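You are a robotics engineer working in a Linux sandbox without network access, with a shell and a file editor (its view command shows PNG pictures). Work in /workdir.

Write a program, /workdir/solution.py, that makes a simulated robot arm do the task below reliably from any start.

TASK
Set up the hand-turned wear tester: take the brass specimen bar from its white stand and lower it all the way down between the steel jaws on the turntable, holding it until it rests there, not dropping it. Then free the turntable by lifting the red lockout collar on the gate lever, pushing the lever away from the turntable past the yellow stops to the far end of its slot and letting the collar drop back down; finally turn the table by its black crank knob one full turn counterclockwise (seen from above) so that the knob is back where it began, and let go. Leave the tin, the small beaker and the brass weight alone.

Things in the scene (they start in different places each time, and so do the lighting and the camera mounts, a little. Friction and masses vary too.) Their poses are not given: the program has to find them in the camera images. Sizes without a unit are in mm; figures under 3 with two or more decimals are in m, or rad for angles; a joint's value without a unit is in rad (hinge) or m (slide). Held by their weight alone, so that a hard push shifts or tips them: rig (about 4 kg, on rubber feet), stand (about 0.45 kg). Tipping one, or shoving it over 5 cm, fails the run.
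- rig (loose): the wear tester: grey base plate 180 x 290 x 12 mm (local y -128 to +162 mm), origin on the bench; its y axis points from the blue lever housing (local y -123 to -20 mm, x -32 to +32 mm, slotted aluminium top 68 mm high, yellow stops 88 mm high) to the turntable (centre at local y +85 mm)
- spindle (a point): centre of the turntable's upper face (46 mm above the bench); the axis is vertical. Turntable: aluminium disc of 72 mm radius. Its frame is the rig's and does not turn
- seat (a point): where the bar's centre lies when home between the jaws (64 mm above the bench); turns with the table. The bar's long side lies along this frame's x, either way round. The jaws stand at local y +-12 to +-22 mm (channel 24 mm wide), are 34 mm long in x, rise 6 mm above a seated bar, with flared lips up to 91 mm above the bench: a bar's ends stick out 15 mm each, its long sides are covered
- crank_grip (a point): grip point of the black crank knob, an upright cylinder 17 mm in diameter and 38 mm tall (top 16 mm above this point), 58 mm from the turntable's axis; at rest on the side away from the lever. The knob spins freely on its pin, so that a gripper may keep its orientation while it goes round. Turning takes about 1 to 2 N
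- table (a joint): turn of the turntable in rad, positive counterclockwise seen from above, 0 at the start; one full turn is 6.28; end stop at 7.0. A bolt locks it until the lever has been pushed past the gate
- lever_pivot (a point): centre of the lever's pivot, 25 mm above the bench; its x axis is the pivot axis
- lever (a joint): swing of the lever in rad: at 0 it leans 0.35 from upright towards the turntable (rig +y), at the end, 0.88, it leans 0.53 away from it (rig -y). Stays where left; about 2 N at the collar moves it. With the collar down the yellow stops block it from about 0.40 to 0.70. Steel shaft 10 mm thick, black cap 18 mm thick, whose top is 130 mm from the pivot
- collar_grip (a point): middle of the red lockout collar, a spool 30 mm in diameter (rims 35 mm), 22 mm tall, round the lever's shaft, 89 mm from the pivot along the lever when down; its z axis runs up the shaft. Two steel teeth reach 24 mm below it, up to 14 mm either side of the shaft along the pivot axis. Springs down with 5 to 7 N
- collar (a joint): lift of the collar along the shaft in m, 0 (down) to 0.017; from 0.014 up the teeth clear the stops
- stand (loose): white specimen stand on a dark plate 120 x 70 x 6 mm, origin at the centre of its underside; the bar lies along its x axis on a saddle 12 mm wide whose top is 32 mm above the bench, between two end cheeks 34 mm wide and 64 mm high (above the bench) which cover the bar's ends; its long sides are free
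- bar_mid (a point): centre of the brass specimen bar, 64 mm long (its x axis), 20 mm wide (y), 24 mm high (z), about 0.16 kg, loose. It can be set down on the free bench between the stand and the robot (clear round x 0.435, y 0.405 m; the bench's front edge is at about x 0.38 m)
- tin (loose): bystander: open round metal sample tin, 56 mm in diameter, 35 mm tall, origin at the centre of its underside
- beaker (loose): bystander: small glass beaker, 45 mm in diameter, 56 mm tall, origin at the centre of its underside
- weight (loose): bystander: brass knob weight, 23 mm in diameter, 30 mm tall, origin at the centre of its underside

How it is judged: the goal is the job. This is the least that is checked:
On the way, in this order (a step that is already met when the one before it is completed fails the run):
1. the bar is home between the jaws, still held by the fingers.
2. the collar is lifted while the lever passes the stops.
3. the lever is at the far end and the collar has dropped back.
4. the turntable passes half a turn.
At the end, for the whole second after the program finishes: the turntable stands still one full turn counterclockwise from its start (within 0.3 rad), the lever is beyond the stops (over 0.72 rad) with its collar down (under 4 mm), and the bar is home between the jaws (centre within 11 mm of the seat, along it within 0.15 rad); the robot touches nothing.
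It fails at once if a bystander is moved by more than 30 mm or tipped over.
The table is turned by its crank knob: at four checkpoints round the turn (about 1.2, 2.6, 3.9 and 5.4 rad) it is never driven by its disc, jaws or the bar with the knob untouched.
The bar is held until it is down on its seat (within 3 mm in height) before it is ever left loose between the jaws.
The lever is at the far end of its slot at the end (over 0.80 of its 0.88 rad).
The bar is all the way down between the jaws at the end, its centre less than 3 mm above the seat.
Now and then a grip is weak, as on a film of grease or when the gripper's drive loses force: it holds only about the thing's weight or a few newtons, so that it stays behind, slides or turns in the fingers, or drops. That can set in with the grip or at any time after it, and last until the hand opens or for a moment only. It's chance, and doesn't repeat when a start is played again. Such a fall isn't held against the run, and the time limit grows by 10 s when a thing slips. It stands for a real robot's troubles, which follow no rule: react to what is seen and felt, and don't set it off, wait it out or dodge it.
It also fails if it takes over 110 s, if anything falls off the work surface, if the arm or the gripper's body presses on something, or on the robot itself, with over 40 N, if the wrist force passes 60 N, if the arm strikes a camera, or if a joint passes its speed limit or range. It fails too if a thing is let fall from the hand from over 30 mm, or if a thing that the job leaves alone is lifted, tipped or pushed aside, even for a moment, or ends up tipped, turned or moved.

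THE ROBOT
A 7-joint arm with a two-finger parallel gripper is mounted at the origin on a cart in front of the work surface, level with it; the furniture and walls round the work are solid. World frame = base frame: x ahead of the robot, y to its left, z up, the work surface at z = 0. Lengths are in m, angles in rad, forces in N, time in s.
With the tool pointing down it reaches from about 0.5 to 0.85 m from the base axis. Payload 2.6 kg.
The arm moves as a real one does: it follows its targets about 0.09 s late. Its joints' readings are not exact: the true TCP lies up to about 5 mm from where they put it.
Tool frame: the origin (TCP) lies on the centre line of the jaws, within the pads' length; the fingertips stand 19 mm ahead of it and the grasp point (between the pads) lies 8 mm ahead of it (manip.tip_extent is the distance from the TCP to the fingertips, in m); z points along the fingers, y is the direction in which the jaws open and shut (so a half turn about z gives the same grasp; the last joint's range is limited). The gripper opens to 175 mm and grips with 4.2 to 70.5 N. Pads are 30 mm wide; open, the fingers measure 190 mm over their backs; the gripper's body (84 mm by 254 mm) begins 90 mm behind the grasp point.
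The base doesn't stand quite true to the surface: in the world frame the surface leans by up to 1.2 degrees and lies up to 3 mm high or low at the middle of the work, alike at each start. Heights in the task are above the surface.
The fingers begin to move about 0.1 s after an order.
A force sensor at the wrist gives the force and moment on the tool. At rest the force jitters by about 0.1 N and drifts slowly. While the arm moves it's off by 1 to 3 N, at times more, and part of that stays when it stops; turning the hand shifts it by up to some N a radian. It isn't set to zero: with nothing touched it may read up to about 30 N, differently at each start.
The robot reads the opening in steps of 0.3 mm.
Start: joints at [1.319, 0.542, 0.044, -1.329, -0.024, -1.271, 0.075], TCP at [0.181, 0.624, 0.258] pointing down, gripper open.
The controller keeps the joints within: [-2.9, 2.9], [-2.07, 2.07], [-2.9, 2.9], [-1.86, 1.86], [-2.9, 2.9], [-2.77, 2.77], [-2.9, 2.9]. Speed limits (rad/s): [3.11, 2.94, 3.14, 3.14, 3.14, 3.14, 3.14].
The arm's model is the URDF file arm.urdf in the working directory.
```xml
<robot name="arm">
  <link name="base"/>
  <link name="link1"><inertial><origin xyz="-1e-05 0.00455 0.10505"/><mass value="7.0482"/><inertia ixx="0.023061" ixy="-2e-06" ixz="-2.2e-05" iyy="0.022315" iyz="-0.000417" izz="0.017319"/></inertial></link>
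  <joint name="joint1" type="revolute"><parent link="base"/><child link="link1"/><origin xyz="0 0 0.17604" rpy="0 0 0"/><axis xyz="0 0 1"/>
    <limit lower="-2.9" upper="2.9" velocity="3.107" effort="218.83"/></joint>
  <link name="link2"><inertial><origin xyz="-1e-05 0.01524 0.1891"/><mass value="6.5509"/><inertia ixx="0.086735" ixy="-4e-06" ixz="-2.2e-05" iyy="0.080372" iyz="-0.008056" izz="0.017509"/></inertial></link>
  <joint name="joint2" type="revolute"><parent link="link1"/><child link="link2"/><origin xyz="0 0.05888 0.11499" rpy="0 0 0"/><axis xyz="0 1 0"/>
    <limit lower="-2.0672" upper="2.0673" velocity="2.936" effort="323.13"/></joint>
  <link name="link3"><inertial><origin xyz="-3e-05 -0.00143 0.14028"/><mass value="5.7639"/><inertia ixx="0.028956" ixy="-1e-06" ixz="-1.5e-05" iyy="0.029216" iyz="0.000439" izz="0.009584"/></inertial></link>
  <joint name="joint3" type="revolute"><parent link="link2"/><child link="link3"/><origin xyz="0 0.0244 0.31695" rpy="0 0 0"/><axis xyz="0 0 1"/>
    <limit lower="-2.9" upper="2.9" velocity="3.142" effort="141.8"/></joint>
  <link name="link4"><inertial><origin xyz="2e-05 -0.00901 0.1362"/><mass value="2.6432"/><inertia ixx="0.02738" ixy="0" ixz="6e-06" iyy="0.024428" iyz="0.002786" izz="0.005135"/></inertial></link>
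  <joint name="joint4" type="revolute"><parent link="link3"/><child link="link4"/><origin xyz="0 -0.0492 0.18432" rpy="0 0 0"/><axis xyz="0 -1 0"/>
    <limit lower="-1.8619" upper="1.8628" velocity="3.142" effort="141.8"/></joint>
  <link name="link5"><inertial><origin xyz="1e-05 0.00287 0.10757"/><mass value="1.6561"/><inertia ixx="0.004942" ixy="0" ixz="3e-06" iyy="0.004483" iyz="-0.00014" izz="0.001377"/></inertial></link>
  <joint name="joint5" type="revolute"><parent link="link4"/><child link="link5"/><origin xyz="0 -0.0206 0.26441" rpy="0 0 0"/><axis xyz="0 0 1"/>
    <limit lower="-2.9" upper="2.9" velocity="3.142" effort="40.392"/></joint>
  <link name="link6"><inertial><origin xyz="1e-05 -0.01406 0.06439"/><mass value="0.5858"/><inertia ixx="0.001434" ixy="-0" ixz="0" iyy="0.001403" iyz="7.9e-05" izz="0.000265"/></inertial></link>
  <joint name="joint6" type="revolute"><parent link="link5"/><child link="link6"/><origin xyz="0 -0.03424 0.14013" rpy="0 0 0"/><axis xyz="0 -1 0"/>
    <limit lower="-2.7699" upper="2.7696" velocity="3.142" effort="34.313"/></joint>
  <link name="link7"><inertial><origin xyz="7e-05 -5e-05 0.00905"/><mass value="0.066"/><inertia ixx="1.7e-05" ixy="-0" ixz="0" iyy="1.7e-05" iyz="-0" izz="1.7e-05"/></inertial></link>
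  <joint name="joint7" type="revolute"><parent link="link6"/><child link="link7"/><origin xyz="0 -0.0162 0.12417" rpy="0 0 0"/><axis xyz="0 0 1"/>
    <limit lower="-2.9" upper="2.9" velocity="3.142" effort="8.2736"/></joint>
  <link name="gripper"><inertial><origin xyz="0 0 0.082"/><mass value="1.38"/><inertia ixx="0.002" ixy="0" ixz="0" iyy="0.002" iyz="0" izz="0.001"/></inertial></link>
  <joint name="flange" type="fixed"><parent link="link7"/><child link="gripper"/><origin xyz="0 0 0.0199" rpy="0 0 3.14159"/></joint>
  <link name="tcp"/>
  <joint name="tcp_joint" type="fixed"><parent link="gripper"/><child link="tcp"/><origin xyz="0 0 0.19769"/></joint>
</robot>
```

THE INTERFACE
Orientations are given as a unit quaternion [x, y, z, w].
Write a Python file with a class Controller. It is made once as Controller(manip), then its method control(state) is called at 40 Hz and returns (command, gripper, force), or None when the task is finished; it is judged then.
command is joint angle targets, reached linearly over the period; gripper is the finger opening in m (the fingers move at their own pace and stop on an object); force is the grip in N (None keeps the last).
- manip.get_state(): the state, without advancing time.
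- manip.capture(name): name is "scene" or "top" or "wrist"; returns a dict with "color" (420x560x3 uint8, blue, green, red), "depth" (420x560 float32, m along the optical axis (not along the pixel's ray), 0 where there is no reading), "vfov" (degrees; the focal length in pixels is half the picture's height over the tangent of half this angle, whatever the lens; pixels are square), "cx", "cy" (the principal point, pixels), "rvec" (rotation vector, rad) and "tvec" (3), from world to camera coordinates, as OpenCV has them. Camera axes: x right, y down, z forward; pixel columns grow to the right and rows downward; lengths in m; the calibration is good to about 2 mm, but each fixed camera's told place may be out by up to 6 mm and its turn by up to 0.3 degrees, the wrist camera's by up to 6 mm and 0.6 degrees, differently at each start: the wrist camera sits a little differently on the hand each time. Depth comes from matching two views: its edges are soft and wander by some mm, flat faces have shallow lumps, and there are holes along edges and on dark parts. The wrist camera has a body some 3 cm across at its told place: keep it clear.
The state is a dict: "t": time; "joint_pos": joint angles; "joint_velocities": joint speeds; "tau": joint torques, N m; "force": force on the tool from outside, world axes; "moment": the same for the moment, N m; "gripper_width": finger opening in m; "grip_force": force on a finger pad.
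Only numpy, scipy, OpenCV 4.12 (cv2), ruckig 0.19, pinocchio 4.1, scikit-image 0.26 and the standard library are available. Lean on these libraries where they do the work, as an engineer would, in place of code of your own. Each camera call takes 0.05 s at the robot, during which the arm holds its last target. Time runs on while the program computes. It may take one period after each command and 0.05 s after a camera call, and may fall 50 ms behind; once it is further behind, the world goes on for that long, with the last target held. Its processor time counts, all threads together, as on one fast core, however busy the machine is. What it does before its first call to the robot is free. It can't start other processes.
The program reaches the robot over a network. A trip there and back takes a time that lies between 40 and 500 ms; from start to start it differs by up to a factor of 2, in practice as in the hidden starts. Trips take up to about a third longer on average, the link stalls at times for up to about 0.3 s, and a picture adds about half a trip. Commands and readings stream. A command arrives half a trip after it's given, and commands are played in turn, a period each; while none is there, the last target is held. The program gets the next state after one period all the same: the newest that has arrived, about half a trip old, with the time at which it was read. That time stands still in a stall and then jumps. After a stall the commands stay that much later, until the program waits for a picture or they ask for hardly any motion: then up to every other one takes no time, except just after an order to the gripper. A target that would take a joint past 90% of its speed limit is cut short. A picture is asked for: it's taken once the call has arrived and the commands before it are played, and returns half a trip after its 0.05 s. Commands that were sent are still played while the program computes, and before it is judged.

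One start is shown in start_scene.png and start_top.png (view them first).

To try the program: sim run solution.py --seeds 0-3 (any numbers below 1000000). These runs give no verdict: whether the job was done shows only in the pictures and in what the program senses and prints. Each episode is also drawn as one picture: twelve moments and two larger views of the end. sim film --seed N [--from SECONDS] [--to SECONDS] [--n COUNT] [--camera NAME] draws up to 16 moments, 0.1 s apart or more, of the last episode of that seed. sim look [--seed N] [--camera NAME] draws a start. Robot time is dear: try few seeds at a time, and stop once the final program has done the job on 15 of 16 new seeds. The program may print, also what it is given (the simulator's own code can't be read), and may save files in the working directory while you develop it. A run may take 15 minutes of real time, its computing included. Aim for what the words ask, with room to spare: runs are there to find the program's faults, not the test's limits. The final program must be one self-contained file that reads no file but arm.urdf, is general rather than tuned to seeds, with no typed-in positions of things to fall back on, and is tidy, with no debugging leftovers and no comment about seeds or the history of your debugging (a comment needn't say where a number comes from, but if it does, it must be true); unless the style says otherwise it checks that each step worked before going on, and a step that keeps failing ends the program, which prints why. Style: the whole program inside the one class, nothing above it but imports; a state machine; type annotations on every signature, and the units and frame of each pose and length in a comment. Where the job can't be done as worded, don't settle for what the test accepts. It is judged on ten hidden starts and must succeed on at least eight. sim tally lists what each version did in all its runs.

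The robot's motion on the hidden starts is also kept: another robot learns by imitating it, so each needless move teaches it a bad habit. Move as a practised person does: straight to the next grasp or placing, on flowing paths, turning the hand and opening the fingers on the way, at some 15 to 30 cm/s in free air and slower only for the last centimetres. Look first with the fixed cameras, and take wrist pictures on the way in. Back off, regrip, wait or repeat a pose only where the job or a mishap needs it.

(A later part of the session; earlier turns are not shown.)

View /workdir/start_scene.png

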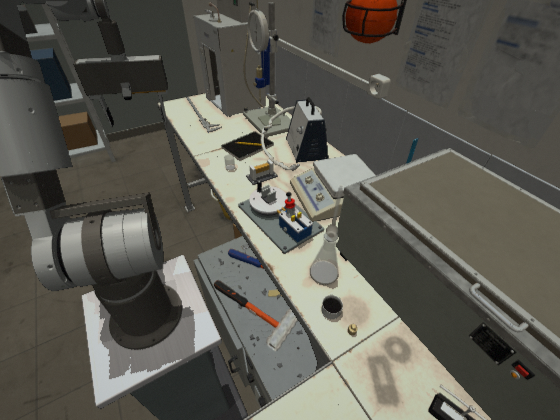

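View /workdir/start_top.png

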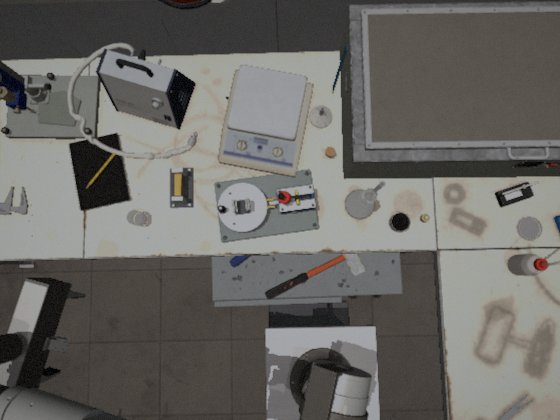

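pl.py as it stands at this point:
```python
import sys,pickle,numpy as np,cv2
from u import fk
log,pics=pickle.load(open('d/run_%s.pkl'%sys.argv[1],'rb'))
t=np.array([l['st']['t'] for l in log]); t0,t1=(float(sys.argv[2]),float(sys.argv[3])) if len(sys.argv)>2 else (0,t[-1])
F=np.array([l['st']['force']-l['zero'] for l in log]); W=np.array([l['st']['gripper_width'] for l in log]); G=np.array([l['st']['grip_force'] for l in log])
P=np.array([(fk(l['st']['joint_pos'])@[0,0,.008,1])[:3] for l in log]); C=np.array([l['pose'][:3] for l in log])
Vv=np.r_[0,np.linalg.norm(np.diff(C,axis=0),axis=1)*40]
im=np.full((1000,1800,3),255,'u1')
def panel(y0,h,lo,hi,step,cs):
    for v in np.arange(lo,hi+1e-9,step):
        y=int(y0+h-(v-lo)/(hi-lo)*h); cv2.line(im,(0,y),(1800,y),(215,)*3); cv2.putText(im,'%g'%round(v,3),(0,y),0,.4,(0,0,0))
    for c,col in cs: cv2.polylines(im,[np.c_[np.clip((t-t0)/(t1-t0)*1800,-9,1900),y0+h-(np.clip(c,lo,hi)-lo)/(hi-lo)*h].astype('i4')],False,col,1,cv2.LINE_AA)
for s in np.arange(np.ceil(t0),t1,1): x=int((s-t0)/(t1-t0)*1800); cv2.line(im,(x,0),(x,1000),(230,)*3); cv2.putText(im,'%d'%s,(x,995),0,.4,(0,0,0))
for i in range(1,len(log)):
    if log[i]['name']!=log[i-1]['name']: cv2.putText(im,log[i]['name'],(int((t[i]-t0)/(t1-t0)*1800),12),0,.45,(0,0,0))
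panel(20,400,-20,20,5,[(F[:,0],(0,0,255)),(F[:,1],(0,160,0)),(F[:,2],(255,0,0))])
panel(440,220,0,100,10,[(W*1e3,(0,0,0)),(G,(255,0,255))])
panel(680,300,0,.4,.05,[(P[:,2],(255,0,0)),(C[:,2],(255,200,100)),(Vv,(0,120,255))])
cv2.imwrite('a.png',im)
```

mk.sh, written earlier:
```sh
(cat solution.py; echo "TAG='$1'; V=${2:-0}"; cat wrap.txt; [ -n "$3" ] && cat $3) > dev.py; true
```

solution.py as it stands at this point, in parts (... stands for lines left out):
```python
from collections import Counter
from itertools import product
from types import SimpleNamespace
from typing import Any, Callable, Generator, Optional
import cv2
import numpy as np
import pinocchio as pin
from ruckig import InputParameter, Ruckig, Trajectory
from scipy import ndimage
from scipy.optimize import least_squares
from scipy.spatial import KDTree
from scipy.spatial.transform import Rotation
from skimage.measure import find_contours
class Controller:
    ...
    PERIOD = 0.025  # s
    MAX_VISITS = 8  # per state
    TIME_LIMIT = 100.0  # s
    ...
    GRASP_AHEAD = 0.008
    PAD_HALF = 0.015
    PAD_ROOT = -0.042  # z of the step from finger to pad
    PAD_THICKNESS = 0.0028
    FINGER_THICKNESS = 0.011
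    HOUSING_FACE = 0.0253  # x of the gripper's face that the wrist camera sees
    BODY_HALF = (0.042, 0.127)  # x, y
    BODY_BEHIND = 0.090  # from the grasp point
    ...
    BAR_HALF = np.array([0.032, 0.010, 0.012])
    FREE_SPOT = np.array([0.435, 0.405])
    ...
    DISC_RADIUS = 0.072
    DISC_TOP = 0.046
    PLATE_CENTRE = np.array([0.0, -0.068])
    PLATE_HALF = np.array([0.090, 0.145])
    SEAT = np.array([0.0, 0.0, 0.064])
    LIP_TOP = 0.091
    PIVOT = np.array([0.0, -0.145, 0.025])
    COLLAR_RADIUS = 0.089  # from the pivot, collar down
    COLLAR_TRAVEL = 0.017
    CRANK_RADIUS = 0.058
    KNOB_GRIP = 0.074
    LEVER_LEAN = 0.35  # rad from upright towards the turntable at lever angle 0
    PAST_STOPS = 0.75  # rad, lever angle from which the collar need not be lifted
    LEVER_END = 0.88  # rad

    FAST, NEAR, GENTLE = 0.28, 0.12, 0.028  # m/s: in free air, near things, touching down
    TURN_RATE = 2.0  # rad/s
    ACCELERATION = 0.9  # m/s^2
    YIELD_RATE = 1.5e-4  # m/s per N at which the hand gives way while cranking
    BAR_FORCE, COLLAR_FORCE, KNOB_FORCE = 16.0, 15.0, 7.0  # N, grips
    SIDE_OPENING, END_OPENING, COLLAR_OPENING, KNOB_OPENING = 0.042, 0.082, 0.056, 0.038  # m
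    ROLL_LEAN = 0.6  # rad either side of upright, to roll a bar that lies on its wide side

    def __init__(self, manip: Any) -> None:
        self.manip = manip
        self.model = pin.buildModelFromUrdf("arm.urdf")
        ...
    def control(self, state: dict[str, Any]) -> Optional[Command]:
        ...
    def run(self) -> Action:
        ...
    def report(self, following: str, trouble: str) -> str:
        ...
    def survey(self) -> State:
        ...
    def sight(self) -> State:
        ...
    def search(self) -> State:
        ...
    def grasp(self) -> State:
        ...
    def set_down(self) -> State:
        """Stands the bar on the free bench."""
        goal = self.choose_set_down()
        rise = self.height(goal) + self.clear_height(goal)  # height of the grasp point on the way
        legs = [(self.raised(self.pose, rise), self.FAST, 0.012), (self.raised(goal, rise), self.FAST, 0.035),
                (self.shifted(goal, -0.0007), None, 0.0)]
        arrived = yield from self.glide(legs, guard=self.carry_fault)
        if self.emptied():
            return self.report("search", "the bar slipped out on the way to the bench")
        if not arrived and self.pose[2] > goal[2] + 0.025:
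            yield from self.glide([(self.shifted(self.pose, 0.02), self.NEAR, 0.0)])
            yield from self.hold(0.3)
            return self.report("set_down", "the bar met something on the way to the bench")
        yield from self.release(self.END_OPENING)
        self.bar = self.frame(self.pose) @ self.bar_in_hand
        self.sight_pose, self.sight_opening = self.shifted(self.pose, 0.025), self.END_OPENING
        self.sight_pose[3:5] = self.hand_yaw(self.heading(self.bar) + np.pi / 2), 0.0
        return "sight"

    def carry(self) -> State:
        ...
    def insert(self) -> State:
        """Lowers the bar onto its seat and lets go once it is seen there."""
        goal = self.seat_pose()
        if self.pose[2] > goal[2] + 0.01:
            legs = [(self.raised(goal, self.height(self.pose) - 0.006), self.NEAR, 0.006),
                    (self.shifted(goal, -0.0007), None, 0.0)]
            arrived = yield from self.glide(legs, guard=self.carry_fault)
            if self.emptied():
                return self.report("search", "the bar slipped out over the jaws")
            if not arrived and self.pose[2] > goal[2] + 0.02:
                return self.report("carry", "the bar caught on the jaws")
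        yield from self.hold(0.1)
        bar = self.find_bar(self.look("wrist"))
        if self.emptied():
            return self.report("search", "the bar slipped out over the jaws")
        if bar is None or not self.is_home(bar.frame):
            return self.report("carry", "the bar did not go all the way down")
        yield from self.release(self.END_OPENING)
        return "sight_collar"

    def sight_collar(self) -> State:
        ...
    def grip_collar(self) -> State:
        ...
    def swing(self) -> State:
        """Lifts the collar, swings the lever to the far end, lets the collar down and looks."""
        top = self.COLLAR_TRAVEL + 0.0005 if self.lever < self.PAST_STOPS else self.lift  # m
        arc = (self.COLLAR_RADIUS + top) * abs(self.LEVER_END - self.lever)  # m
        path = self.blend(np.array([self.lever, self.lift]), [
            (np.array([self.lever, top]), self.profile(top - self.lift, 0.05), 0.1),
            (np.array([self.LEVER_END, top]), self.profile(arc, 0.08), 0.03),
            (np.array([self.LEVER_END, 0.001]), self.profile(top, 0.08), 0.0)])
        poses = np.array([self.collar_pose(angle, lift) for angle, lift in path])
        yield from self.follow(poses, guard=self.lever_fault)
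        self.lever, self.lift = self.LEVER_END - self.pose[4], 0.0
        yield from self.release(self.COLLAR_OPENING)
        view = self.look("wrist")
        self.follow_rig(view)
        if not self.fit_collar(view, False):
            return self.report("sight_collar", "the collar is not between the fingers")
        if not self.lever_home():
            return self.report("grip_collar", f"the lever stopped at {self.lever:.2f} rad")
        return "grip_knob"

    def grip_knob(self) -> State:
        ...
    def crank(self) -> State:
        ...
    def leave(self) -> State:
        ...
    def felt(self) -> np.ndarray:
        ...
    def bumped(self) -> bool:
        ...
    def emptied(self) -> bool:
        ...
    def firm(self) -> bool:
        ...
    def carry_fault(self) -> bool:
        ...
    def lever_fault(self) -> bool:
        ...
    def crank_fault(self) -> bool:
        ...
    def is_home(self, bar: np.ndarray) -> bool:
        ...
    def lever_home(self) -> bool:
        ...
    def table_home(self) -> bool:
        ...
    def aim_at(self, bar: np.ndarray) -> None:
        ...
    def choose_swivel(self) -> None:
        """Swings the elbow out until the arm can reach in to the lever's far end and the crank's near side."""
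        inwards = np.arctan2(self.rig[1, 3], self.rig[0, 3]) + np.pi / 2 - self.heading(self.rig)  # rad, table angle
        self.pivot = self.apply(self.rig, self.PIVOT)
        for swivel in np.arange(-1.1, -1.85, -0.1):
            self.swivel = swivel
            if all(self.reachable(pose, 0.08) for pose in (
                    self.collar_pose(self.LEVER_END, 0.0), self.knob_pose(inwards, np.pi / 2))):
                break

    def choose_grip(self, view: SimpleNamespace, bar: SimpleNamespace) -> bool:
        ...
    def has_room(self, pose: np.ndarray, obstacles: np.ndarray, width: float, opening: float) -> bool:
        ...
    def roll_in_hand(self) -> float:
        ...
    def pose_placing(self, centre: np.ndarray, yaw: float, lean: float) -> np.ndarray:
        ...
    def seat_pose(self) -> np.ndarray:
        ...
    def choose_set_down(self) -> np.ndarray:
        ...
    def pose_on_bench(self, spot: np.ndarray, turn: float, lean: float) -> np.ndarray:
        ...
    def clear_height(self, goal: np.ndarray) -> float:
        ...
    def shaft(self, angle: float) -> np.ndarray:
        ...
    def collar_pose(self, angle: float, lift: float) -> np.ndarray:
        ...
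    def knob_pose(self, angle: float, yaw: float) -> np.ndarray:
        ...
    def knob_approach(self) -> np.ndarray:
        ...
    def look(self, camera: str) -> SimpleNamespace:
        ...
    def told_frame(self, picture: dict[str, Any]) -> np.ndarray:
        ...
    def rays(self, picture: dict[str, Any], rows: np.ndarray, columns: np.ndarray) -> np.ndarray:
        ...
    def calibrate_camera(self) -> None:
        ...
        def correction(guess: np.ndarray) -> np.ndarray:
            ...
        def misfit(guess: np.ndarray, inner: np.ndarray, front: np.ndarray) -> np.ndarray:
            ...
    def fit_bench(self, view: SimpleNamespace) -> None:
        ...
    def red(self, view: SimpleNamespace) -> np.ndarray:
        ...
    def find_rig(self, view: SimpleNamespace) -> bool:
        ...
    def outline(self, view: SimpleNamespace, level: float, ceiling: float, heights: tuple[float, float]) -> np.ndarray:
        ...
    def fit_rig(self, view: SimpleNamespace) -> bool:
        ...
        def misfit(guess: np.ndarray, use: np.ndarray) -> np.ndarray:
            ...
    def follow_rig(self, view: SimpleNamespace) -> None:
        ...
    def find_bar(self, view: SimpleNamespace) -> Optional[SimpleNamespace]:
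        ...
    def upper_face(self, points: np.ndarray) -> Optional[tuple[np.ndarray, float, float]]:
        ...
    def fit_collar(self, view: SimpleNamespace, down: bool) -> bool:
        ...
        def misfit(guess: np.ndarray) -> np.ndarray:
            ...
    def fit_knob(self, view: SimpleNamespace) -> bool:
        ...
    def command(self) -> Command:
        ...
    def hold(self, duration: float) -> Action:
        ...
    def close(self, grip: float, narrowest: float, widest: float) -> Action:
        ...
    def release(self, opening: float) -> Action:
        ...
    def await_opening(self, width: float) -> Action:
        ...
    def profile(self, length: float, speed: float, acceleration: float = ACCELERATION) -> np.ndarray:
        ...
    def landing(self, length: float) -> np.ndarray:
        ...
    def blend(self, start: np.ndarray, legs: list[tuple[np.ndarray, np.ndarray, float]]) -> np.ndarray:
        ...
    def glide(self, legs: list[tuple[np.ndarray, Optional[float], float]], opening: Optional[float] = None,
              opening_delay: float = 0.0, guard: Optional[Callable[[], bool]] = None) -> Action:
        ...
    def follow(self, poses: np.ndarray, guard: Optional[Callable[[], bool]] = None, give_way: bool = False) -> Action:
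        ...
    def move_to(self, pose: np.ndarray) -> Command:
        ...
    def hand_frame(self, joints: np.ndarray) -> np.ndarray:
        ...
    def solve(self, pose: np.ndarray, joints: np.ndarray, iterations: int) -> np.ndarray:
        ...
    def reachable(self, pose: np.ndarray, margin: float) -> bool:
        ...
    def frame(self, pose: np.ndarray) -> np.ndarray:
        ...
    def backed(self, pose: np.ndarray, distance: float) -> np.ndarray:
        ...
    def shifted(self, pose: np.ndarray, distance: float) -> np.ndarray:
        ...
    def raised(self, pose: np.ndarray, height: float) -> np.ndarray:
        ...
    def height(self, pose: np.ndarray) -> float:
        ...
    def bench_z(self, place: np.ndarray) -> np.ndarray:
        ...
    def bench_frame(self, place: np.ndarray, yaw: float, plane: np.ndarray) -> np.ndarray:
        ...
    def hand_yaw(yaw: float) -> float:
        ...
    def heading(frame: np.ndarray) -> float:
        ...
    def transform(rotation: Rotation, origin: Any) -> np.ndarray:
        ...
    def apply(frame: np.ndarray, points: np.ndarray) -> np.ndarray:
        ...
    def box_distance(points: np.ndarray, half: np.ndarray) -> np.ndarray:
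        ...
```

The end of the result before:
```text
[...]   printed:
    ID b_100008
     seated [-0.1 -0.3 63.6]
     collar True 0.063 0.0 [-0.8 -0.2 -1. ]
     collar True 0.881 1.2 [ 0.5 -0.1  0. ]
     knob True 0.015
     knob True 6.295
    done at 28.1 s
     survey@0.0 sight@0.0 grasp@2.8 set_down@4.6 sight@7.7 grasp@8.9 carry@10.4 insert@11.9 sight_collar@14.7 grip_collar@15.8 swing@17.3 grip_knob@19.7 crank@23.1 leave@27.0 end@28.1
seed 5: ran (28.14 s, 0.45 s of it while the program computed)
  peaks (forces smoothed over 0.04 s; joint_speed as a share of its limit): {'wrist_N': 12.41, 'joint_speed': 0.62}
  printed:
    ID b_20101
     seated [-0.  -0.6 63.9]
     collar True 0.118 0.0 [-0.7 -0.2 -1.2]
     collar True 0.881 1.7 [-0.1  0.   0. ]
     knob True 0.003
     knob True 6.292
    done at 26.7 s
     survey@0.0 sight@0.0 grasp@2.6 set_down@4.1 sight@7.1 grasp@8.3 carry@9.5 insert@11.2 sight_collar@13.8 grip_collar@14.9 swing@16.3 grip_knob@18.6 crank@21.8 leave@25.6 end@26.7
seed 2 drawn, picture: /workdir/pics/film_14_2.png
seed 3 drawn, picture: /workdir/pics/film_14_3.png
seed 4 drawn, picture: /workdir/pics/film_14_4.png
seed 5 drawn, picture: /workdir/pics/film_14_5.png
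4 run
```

```bash
cd /workdir; python pl.py b_3031 0 26.6; cp a.png b.png; python pl.py b_100008 0 28.1
cat > pk.py <<'E'
import sys,pickle,glob,numpy as np
for f in sorted(glob.glob('d/run_%s*.pkl'%sys.argv[1])):
    log,pics=pickle.load(open(f,'rb')); o={}
    for l in log[3:]:
        F=np.linalg.norm(l['st']['force']-l['zero']); o[l['name']]=max(o.get(l['name'],0),F)
    Q=np.array([l['q'] for l in log]); print(f[6:-4],' '.join('%s %.0f'%kv for kv in o.items() if kv[1]>4.5),'| q4min %.2f q7 %.2f..%.2f sw %.1f'%(Q[:,3].min(),Q[:,6].min(),Q[:,6].max(),Q[-1,2]))
E
python pk.py b
```

View /workdir/b.png

View /workdir/a.png

```text
b_100008 set_down 24 insert 8 swing 11 crank 12 | q4min -1.67 q7 -2.05..0.31 sw -1.1
b_20101 set_down 17 insert 6 swing 13 crank 10 | q4min -1.67 q7 -2.12..0.40 sw -1.1
b_3031 set_down 20 insert 15 swing 21 crank 8 | q4min -1.76 q7 -2.10..0.43 sw -1.1
b_40000 set_down 22 insert 7 swing 13 grip_knob 5 crank 14 | q4min -1.78 q7 -2.67..0.13 sw -1.8
```

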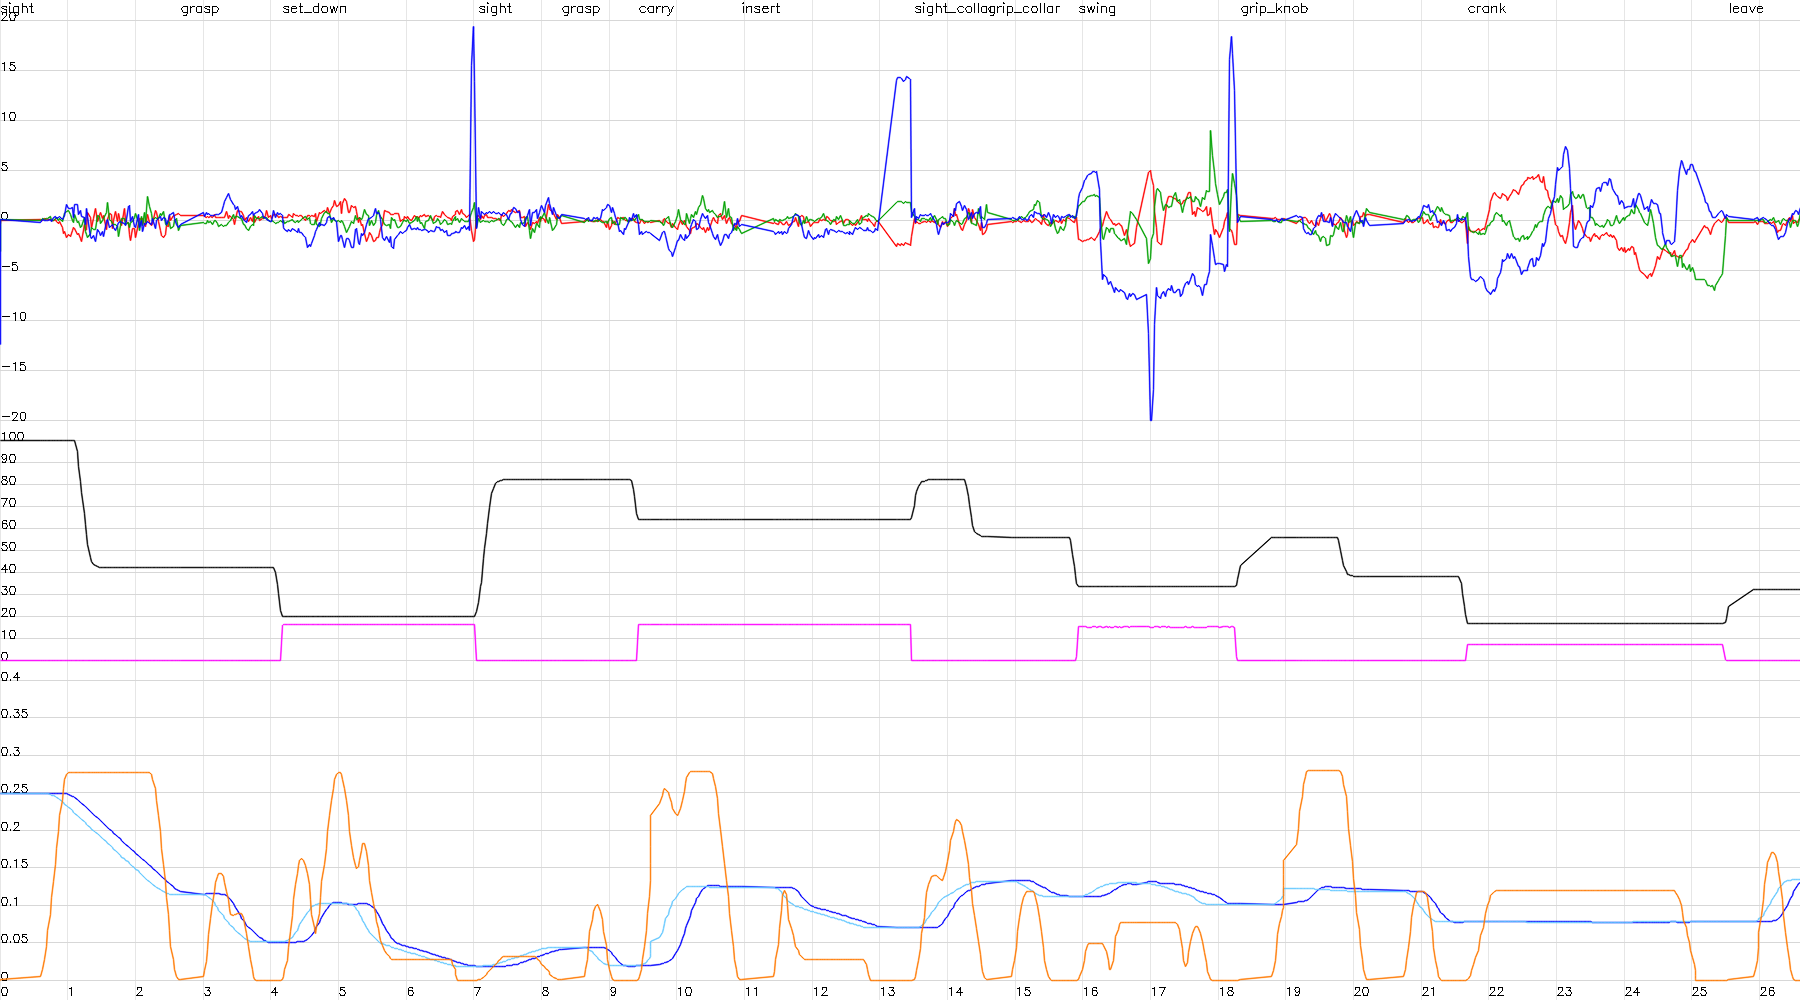

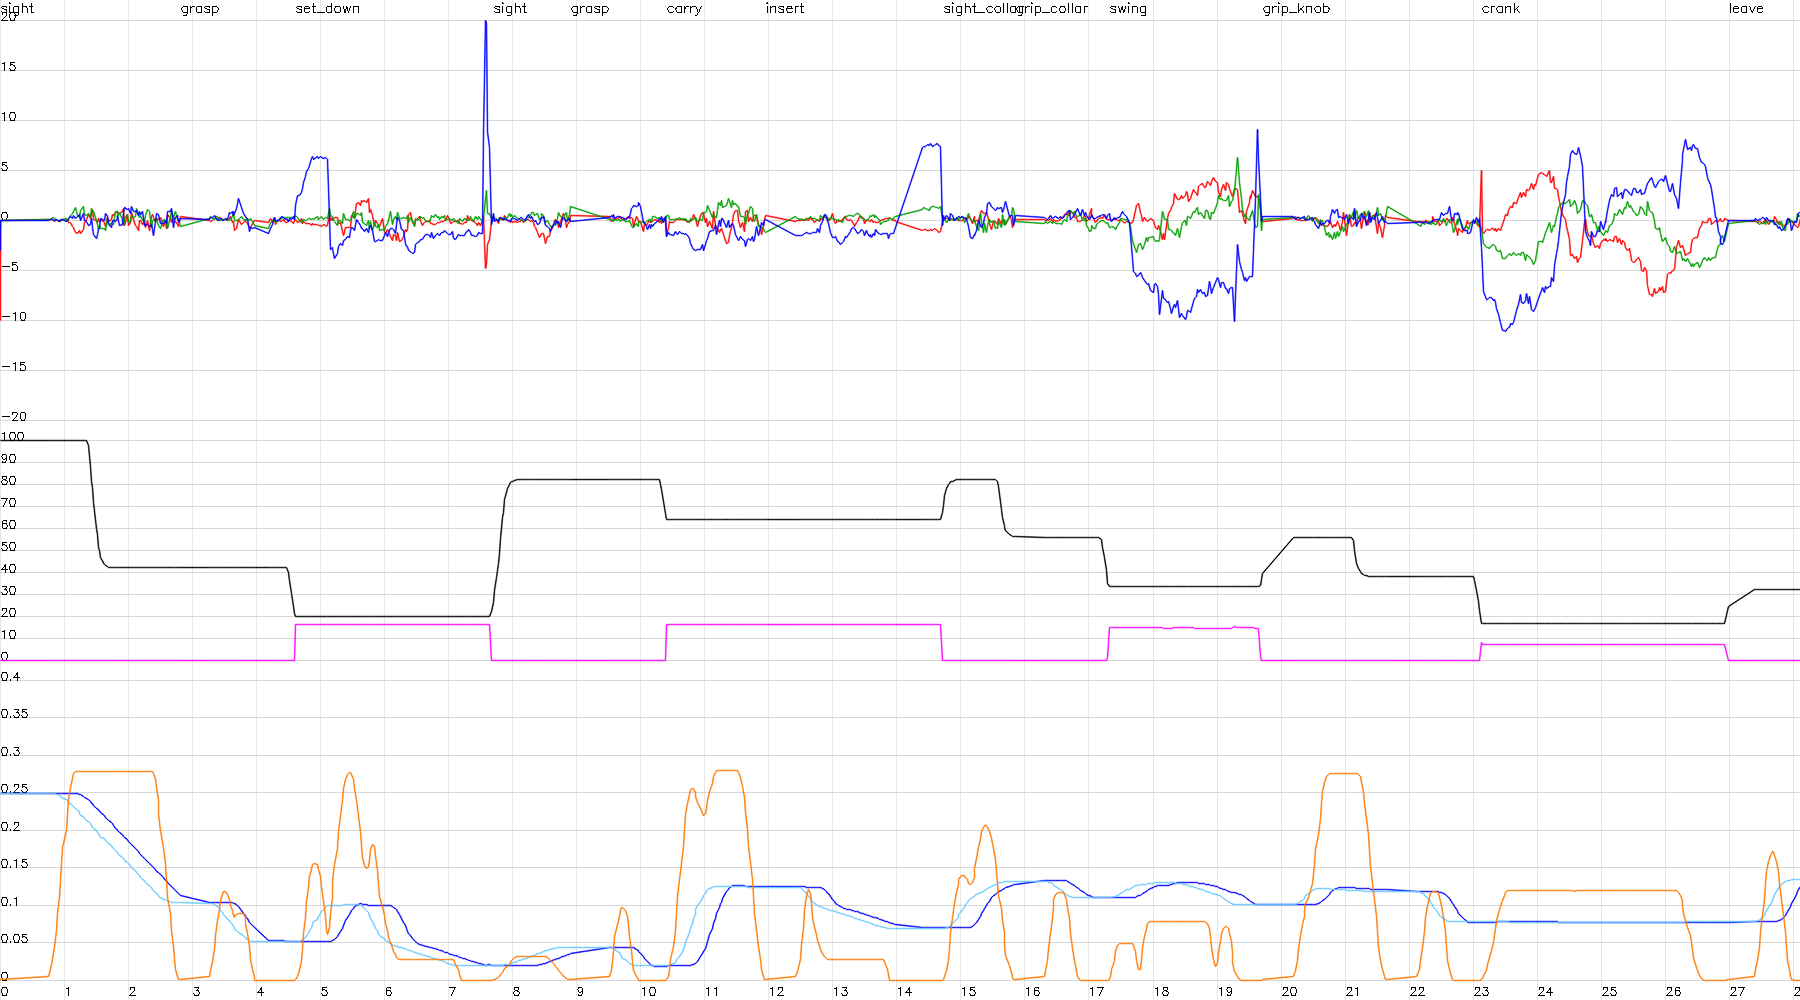

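```bash
cd /workdir; python - <<'E'
s=open('solution.py').read()
def R(a,b):
    global s
    assert s.count(a)==1,(a,s.count(a)); s=s.replace(a,b)
R("self.COLLAR_TRAVEL + 0.0005 if","self.COLLAR_TRAVEL - 0.0004 if")
R('''        arc = (self.COLLAR_RADIUS + top) * abs(self.LEVER_END - self.lever)  # m
''','''        end = self.LEVER_END - 0.005  # rad
        arc = (self.COLLAR_RADIUS + top) * abs(end - self.lever)  # m
''')
R("np.array([self.LEVER_END, top])","np.array([end, top])")
R("np.array([self.LEVER_END, 0.001])","np.array([end, min(top, 0.004)])")
R('''0.035),
                (self.shifted(goal, -0.0007), None, 0.0)]''','''0.035),
                (goal, None, 0.0)]''')
R("self.shifted(goal, -0.0007)","self.shifted(goal, -0.0004)")
R("16.0, 15.0, 7.0","16.0, 15.0, 5.5")
R("self.reachable(pose, 0.08)","self.reachable(pose, 0.055)")
open('solution.py','w').write(s)
E
cat > inj.txt <<'E'

Logged=Controller
class Controller(Logged):
    def __init__(s,m):
        super().__init__(m); s.todo=list(PLAN); s.left=0; s.tick=0; s.prev=''; s.lied=not LIE
    def find_bar(s,v):
        b=super().find_bar(v)
        if not s.lied and b is not None and v.close and b.frame[2,3]<.03:
            s.lied=True; b.upright=False; b.frame=b.frame@s.transform(Rotation.from_euler('x',np.pi/2),np.zeros(3)); print('LIE')
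        return b
    def choose_grip(s,v,b):
        r=super().choose_grip(v,b); print('  plan',r,r and (s.plan.ends,s.plan.rolls,s.plan.opening,np.round(s.plan.pose,3).tolist())); return r
    def control(s,st):
        if s.left>-14 and s.left!=0 and s.holding: st=dict(st,grip_force=s.grip)
        r=super().control(st)
        s.tick=s.tick+1 if s.name==s.prev else 0; s.prev=s.name
        if s.todo and s.todo[0][0]==s.name and s.tick==s.todo[0][1]:
            s.left=s.todo.pop(0)[2]; s.w=st['gripper_width']+.003; print('INJECT',s.name,round(st['t'],1))
        if s.left>0 and r is not None:
            s.left-=1
            if s.left==0: s.left=-1
            return r[0],max(s.w,r[1]),r[2]
        if s.left<0: s.left-=1
        return r
E
mk(){ (echo "PLAN=$2; LIE=$3"; cat inj.txt) > t.txt; sh mk.sh $1 1 t.txt; mv dev.py dev_$1.py; }
mk i1 "[('set_down',26,6),('insert',14,6),('swing',14,8),('crank',30,14)]" 0
mk i2 "[('carry',36,6),('swing',42,8),('crank',62,14)]" 0
mk i3 "[('set_down',42,6),('crank',100,14)]" 1
sim run dev_i1.py --seeds 6; sim run dev_i2.py --seeds 7; sim run dev_i3.py --seeds 8; python pk.py i
```

```text
seed 6: ran (44.45 s, 0.67 s of it while the program computed)
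  peaks (forces smoothed over 0.04 s; joint_speed as a share of its limit): {'wrist_N': 51.54, 'joint_speed': 0.9}
  printed:
    ID i1_45114
     rig True [506.1 208.6   1.4] -2.23
     bar survey (array([575.1, 416.1,  43.6]), array([64.5, 22.4]), array([ -0.,  -0., 100.]), True, 'rig', array([ 60.7, 210. ,  42.7]), 'hand', '')
     bar sight (array([578.7, 419.4,  48.3]), array([62.4, 17.6]), array([  0.3,  -0.2, 100. ]), True, 'rig', array([ 64.1, 213.4,  47.4]), 'hand', array([ 2.5, -5.6, 61.1]))
      plan True (False, False, 0.042, [0.579, 0.419, 0.051, -0.084, 0.003, -1.1])
    INJECT set_down 5.3
    5.9 s: the bar slipped out on the way to the bench -> search
     bar search (array([594.6, 324.4,  13.6]), array([62.7, 21.9]), array([  0.6,  -0.8, 100. ]), False, 'rig', array([ 80.4, 115.8,  10.9]), 'hand', array([159.3,  74.7, 121.1]))
      plan True (True, True, 0.082, [0.601, 0.328, 0.024, 0.549, 0.601, -1.1])
     bar sight (array([434.8, 404.1,  16.9]), array([61.7, 18.7]), array([  0.2,  -0.3, 100. ]), True, 'rig', array([-82.4, 189.2,  13.3]), 'hand', array([ 0.8, -0.2, 39.1]))
      plan True (True, False, 0.082, [0.435, 0.404, 0.02, 1.557, -0.003, -1.1])
     rig True [509.7 214.3   4.2] -2.48
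     bar carry (array([510. , 213.2, 121.8]), array([63.7, 19.2]), array([  0. ,   0.3, 100. ]), True, 'rig', array([  0.4,  -0.7, 117.5]), 'hand', array([0.4, 0.1, 2.5]))
    INJECT insert 18.4
    19.0 s: the bar slipped out over the jaws -> search
     bar search (array([508.1, 214.6,  68. ]), array([61.4, 18.8]), array([ -0.1,  -1.7, 100. ]), True, 'rig', array([-1.7,  0.4, 63.8]), 'hand', array([ 0.2, -2. , 66.4]))
      plan True (True, False, 0.082, [0.508, 0.215, 0.071, 1.557, -0.017, -1.1])
     bar insert (array([508.3, 214.3,  68.4]), array([63.4, 19.3]), array([ -0.1,  -0.2, 100. ]), True, 'rig', array([-1.4,  0.1, 64.2]), 'hand', array([-0.3,  0.3,  2.5]))
     collar True 0.069 0.0 [-1.2 -0.3 -1.3]
    INJECT swing 25.2
     rig True [508.1 214.8   3.8] -2.66
     collar True 0.344 0.4 [ 0. -0.  0.]
    26.6 s: the lever stopped at 0.34 rad -> grip_collar
     rig True [508.6 212.8   3.8] -2.7
     collar True 0.86 1.7 [-0.4  0.  -0. ]
     rig True [509.7 215.    4.3] -2.68
     knob True 0.002
    INJECT crank 33.7
     knob True 1.4
    35.3 s: the table stopped at 1.40 rad -> grip_knob
     rig True [509.5 214.7   4.2] -2.56
     knob True 1.388
     knob True 6.271
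    done at 42.9 s
     survey@0.0 sight@0.0 grasp@2.9 set_down@4.7 search@5.9 grasp@6.9 set_down@9.9 sight@13.5 grasp@14.2 carry@16.0 insert@17.5 search@19.0 grasp@19.8 insert@21.4 sight_collar@22.3 grip_collar@23.4 swing@24.8 grip_collar@26.1 swing@27.6 grip_knob@29.6 crank@33.0 grip_knob@35.0 crank@38.6 leave@41.8 end@42.9
seed 6 drawn, picture: /workdir/pics/film_15_6.png
1 run
seed 7: ran (34.4 s, 0.56 s of it while the program computed)
  peaks (forces smoothed over 0.04 s; joint_speed as a share of its limit): {'wrist_N': 19.52, 'joint_speed': 0.62}
  printed:
    ID i2_24080
     rig True [517.9 234.4   0.4] -6.38
     bar survey (array([546.3, 425.4,  42.2]), array([65. , 25.5]), array([  0.,   0., 100.]), True, 'rig', array([  6.8, 193. ,  41.5]), 'hand', '')
     bar sight (array([547.5, 427.7,  48.3]), array([63.4, 17.8]), array([  0.4,  -0.4, 100. ]), True, 'rig', array([  7.8, 195.4,  47.6]), 'hand', array([ 2. , -2.5, 60.8]))
      plan True (False, False, 0.042, [0.548, 0.428, 0.051, 0.182, 0.003, -1.1])
     bar sight (array([420.7, 405.3,  16.7]), array([61.6, 19. ]), array([  0.2,  -0.1, 100. ]), True, 'rig', array([-116.7,  156.7,   13.2]), 'hand', array([ 1.4, -1.6, 27. ]))
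      plan True (True, False, 0.082, [0.421, 0.405, 0.02, 1.464, -0.001, -1.1])
    INJECT carry 10.2
    10.8 s: the bar slipped out on the way to the jaws -> search
     bar search (array([492.8, 353.3,  16.1]), array([61. , 18.3]), array([ -0.2,  -1.9, 100. ]), True, 'rig', array([-39.2, 113. ,  13. ]), 'hand', array([111.9, -38.8, 117.4]))
      plan True (True, False, 0.082, [0.493, 0.353, 0.019, 1.476, -0.019, -1.1])
     rig True [519.1 235.9   4. ] -5.97
     bar carry (array([519.6, 237.7, 120.6]), array([64. , 18.9]), array([  0.5,   2. , 100. ]), True, 'rig', array([  0.2,   2.2, 116.6]), 'hand', array([1.7, 0.2, 2.5]))
     bar insert (array([519.1, 235.2,  67.8]), array([63.8, 19.4]), array([  0.1,   0. , 100. ]), True, 'rig', array([ 0. , -0.4, 63.9]), 'hand', array([1.5, 0.2, 2.5]))
     collar True 0.058 0.0 [-1.2 -0.2 -1.2]
    INJECT swing 21.8
     rig True [518.1 235.    3.7] -6.17
     collar True 0.757 1.5 [ 0.1 -0.  -0. ]
    23.3 s: the lever stopped at 0.76 rad -> grip_collar
     rig True [518.  234.8   3.7] -6.09
     collar True 0.878 1.7 [-0.3  0.   0. ]
     rig True [519.2 236.8   4. ] -6.16
     knob True 0.0
    INJECT crank 29.7
     knob True 6.298
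    done at 33.0 s
     survey@0.0 sight@0.0 grasp@2.6 set_down@4.2 sight@7.0 grasp@8.2 carry@9.3 search@10.8 grasp@11.6 carry@14.4 insert@15.9 sight_collar@18.4 grip_collar@19.5 swing@20.8 grip_collar@23.1 swing@24.2 grip_knob@25.1 crank@28.1 leave@31.9 end@33.0
seed 7 drawn, picture: /workdir/pics/film_16_7.png
1 run
seed 8: ran (43.14 s, 1.02 s of it while the program computed)
  peaks (forces smoothed over 0.04 s; joint_speed as a share of its limit): {'wrist_N': 9.62, 'joint_speed': 0.78}
  printed:
    ID i3_1004
     rig True [480.4 234.7   2.3] 6.44
     bar survey (array([569.3, 407.6,  44.7]), array([67.1, 26.8]), array([ -0.,  -0., 100.]), True, 'rig', array([107.5, 161.9,  42.8]), 'hand', '')
     bar sight (array([572.3, 413.1,  48.2]), array([62.4, 17.9]), array([  0.4,  -0.7, 100. ]), True, 'rig', array([111. , 167.1,  46.4]), 'hand', array([ 3.7, -5.3, 62.3]))
      plan True (False, False, 0.042, [0.572, 0.413, 0.051, -0.079, 0.005, -1.1])
    INJECT set_down 5.5
    6.1 s: the bar slipped out on the way to the bench -> search
     bar search (array([415. , 450.5,  15.3]), array([61.2, 21.8]), array([  1.3,  -2.4, 100. ]), False, 'rig', array([-44.4, 216.7,  11.6]), 'hand', array([-15.2, -47. , 119.2]))
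    LIE
      plan True (True, True, 0.082, [0.414, 0.457, 0.026, 1.678, 0.575, -1.1])
     bar sight (array([434.8, 407.6,  14.7]), array([61.8, 22.5]), array([  0.3,  -0.1, 100. ]), False, 'rig', array([-29.5, 171.8,  11.2]), 'hand', array([-2. ,  0.9, 40. ]))
      plan True (True, True, 0.082, [0.435, 0.415, 0.025, 1.598, 0.598, -1.1])
     bar sight (array([434.4, 404.7,  16.8]), array([61.6, 19. ]), array([  0.1,   0.1, 100. ]), True, 'rig', array([-30.3, 169. ,  13.2]), 'hand', array([ 1.3, -0.8, 39.1]))
      plan True (True, False, 0.082, [0.434, 0.405, 0.02, 1.688, 0.001, -1.1])
     rig True [484.7 239.5   4.2] 6.96
     bar carry (array([483.7, 241.2, 122.1]), array([63.8, 18.7]), array([  0.3,  -0.3, 100. ]), True, 'rig', array([ -0.9,   2.3, 117.9]), 'hand', array([0.5, 0.1, 2.4]))
     bar insert (array([485.1, 238.7,  68. ]), array([63.8, 19.6]), array([  0.1,  -0.9, 100. ]), True, 'rig', array([ 0.2, -0.6, 63.8]), 'hand', array([0.1, 0.3, 2.4]))
     collar True 0.011 0.0 [-1.1 -0.5 -1. ]
     rig True [483.9 238.3   3.6] 6.78
     collar True 0.852 1.1 [-0.2 -0.   0. ]
     rig True [484.8 240.2   4.3] 6.89
     knob True 0.004
    INJECT crank 34.2
     knob False 6.159
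    35.6 s: the knob is not between the fingers -> grip_knob
     rig True [484.8 239.9   4.2] 6.73
     knob False 6.159
    36.8 s: the knob is not to be seen -> grip_knob
     rig True [484.9 240.    4.2] 6.81
     knob False 6.159
    37.6 s: the knob is not to be seen -> grip_knob
     rig True [484.9 240.    4.3] 6.88
     knob False 6.159
    38.4 s: the knob is not to be seen -> grip_knob
     rig True [484.9 240.    4.2] 6.88
     knob False 6.159
    39.2 s: the knob is not to be seen -> grip_knob
     rig True [484.9 240.    4.2] 6.8
     knob False 6.159
    40.0 s: the knob is not to be seen -> grip_knob
     rig True [484.9 240.    4.2] 6.82
     knob False 6.159
    40.8 s: the knob is not to be seen -> grip_knob
     rig True [484.8 240.2   4.2] 6.79
     knob False 6.159
    41.6 s: the knob is not to be seen -> grip_knob
    41.6 s: grip_knob keeps failing (the knob is not to be seen) -> failed
    failed at 41.6 s
     survey@0.0 sight@0.0 grasp@2.8 set_down@4.5 search@6.1 grasp@7.0 set_down@10.0 sight@12.2 grasp@12.9 set_down@15.2 sight@17.8 grasp@18.5 carry@19.8 insert@21.2 sight_collar@23.7 grip_collar@24.8 swing@26.1 grip_knob@28.6 crank@31.8 grip_knob@35.4 end@41.4
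seed 8 drawn, picture: /workdir/pics/film_17_8.png
1 run
i1_45114 grasp 13 set_down 6 search 53 swing 9 crank 8 | q4min -1.81 q7 -2.26..0.23 sw -1.1
i2_24080 sight 5 set_down 6 insert 9 swing 21 crank 9 | q4min -1.69 q7 -2.08..0.21 sw -1.1
i3_1004 sight 5 swing 9 crank 10 | q4min -1.75 q7 -2.34..0.20 sw -1.1
```

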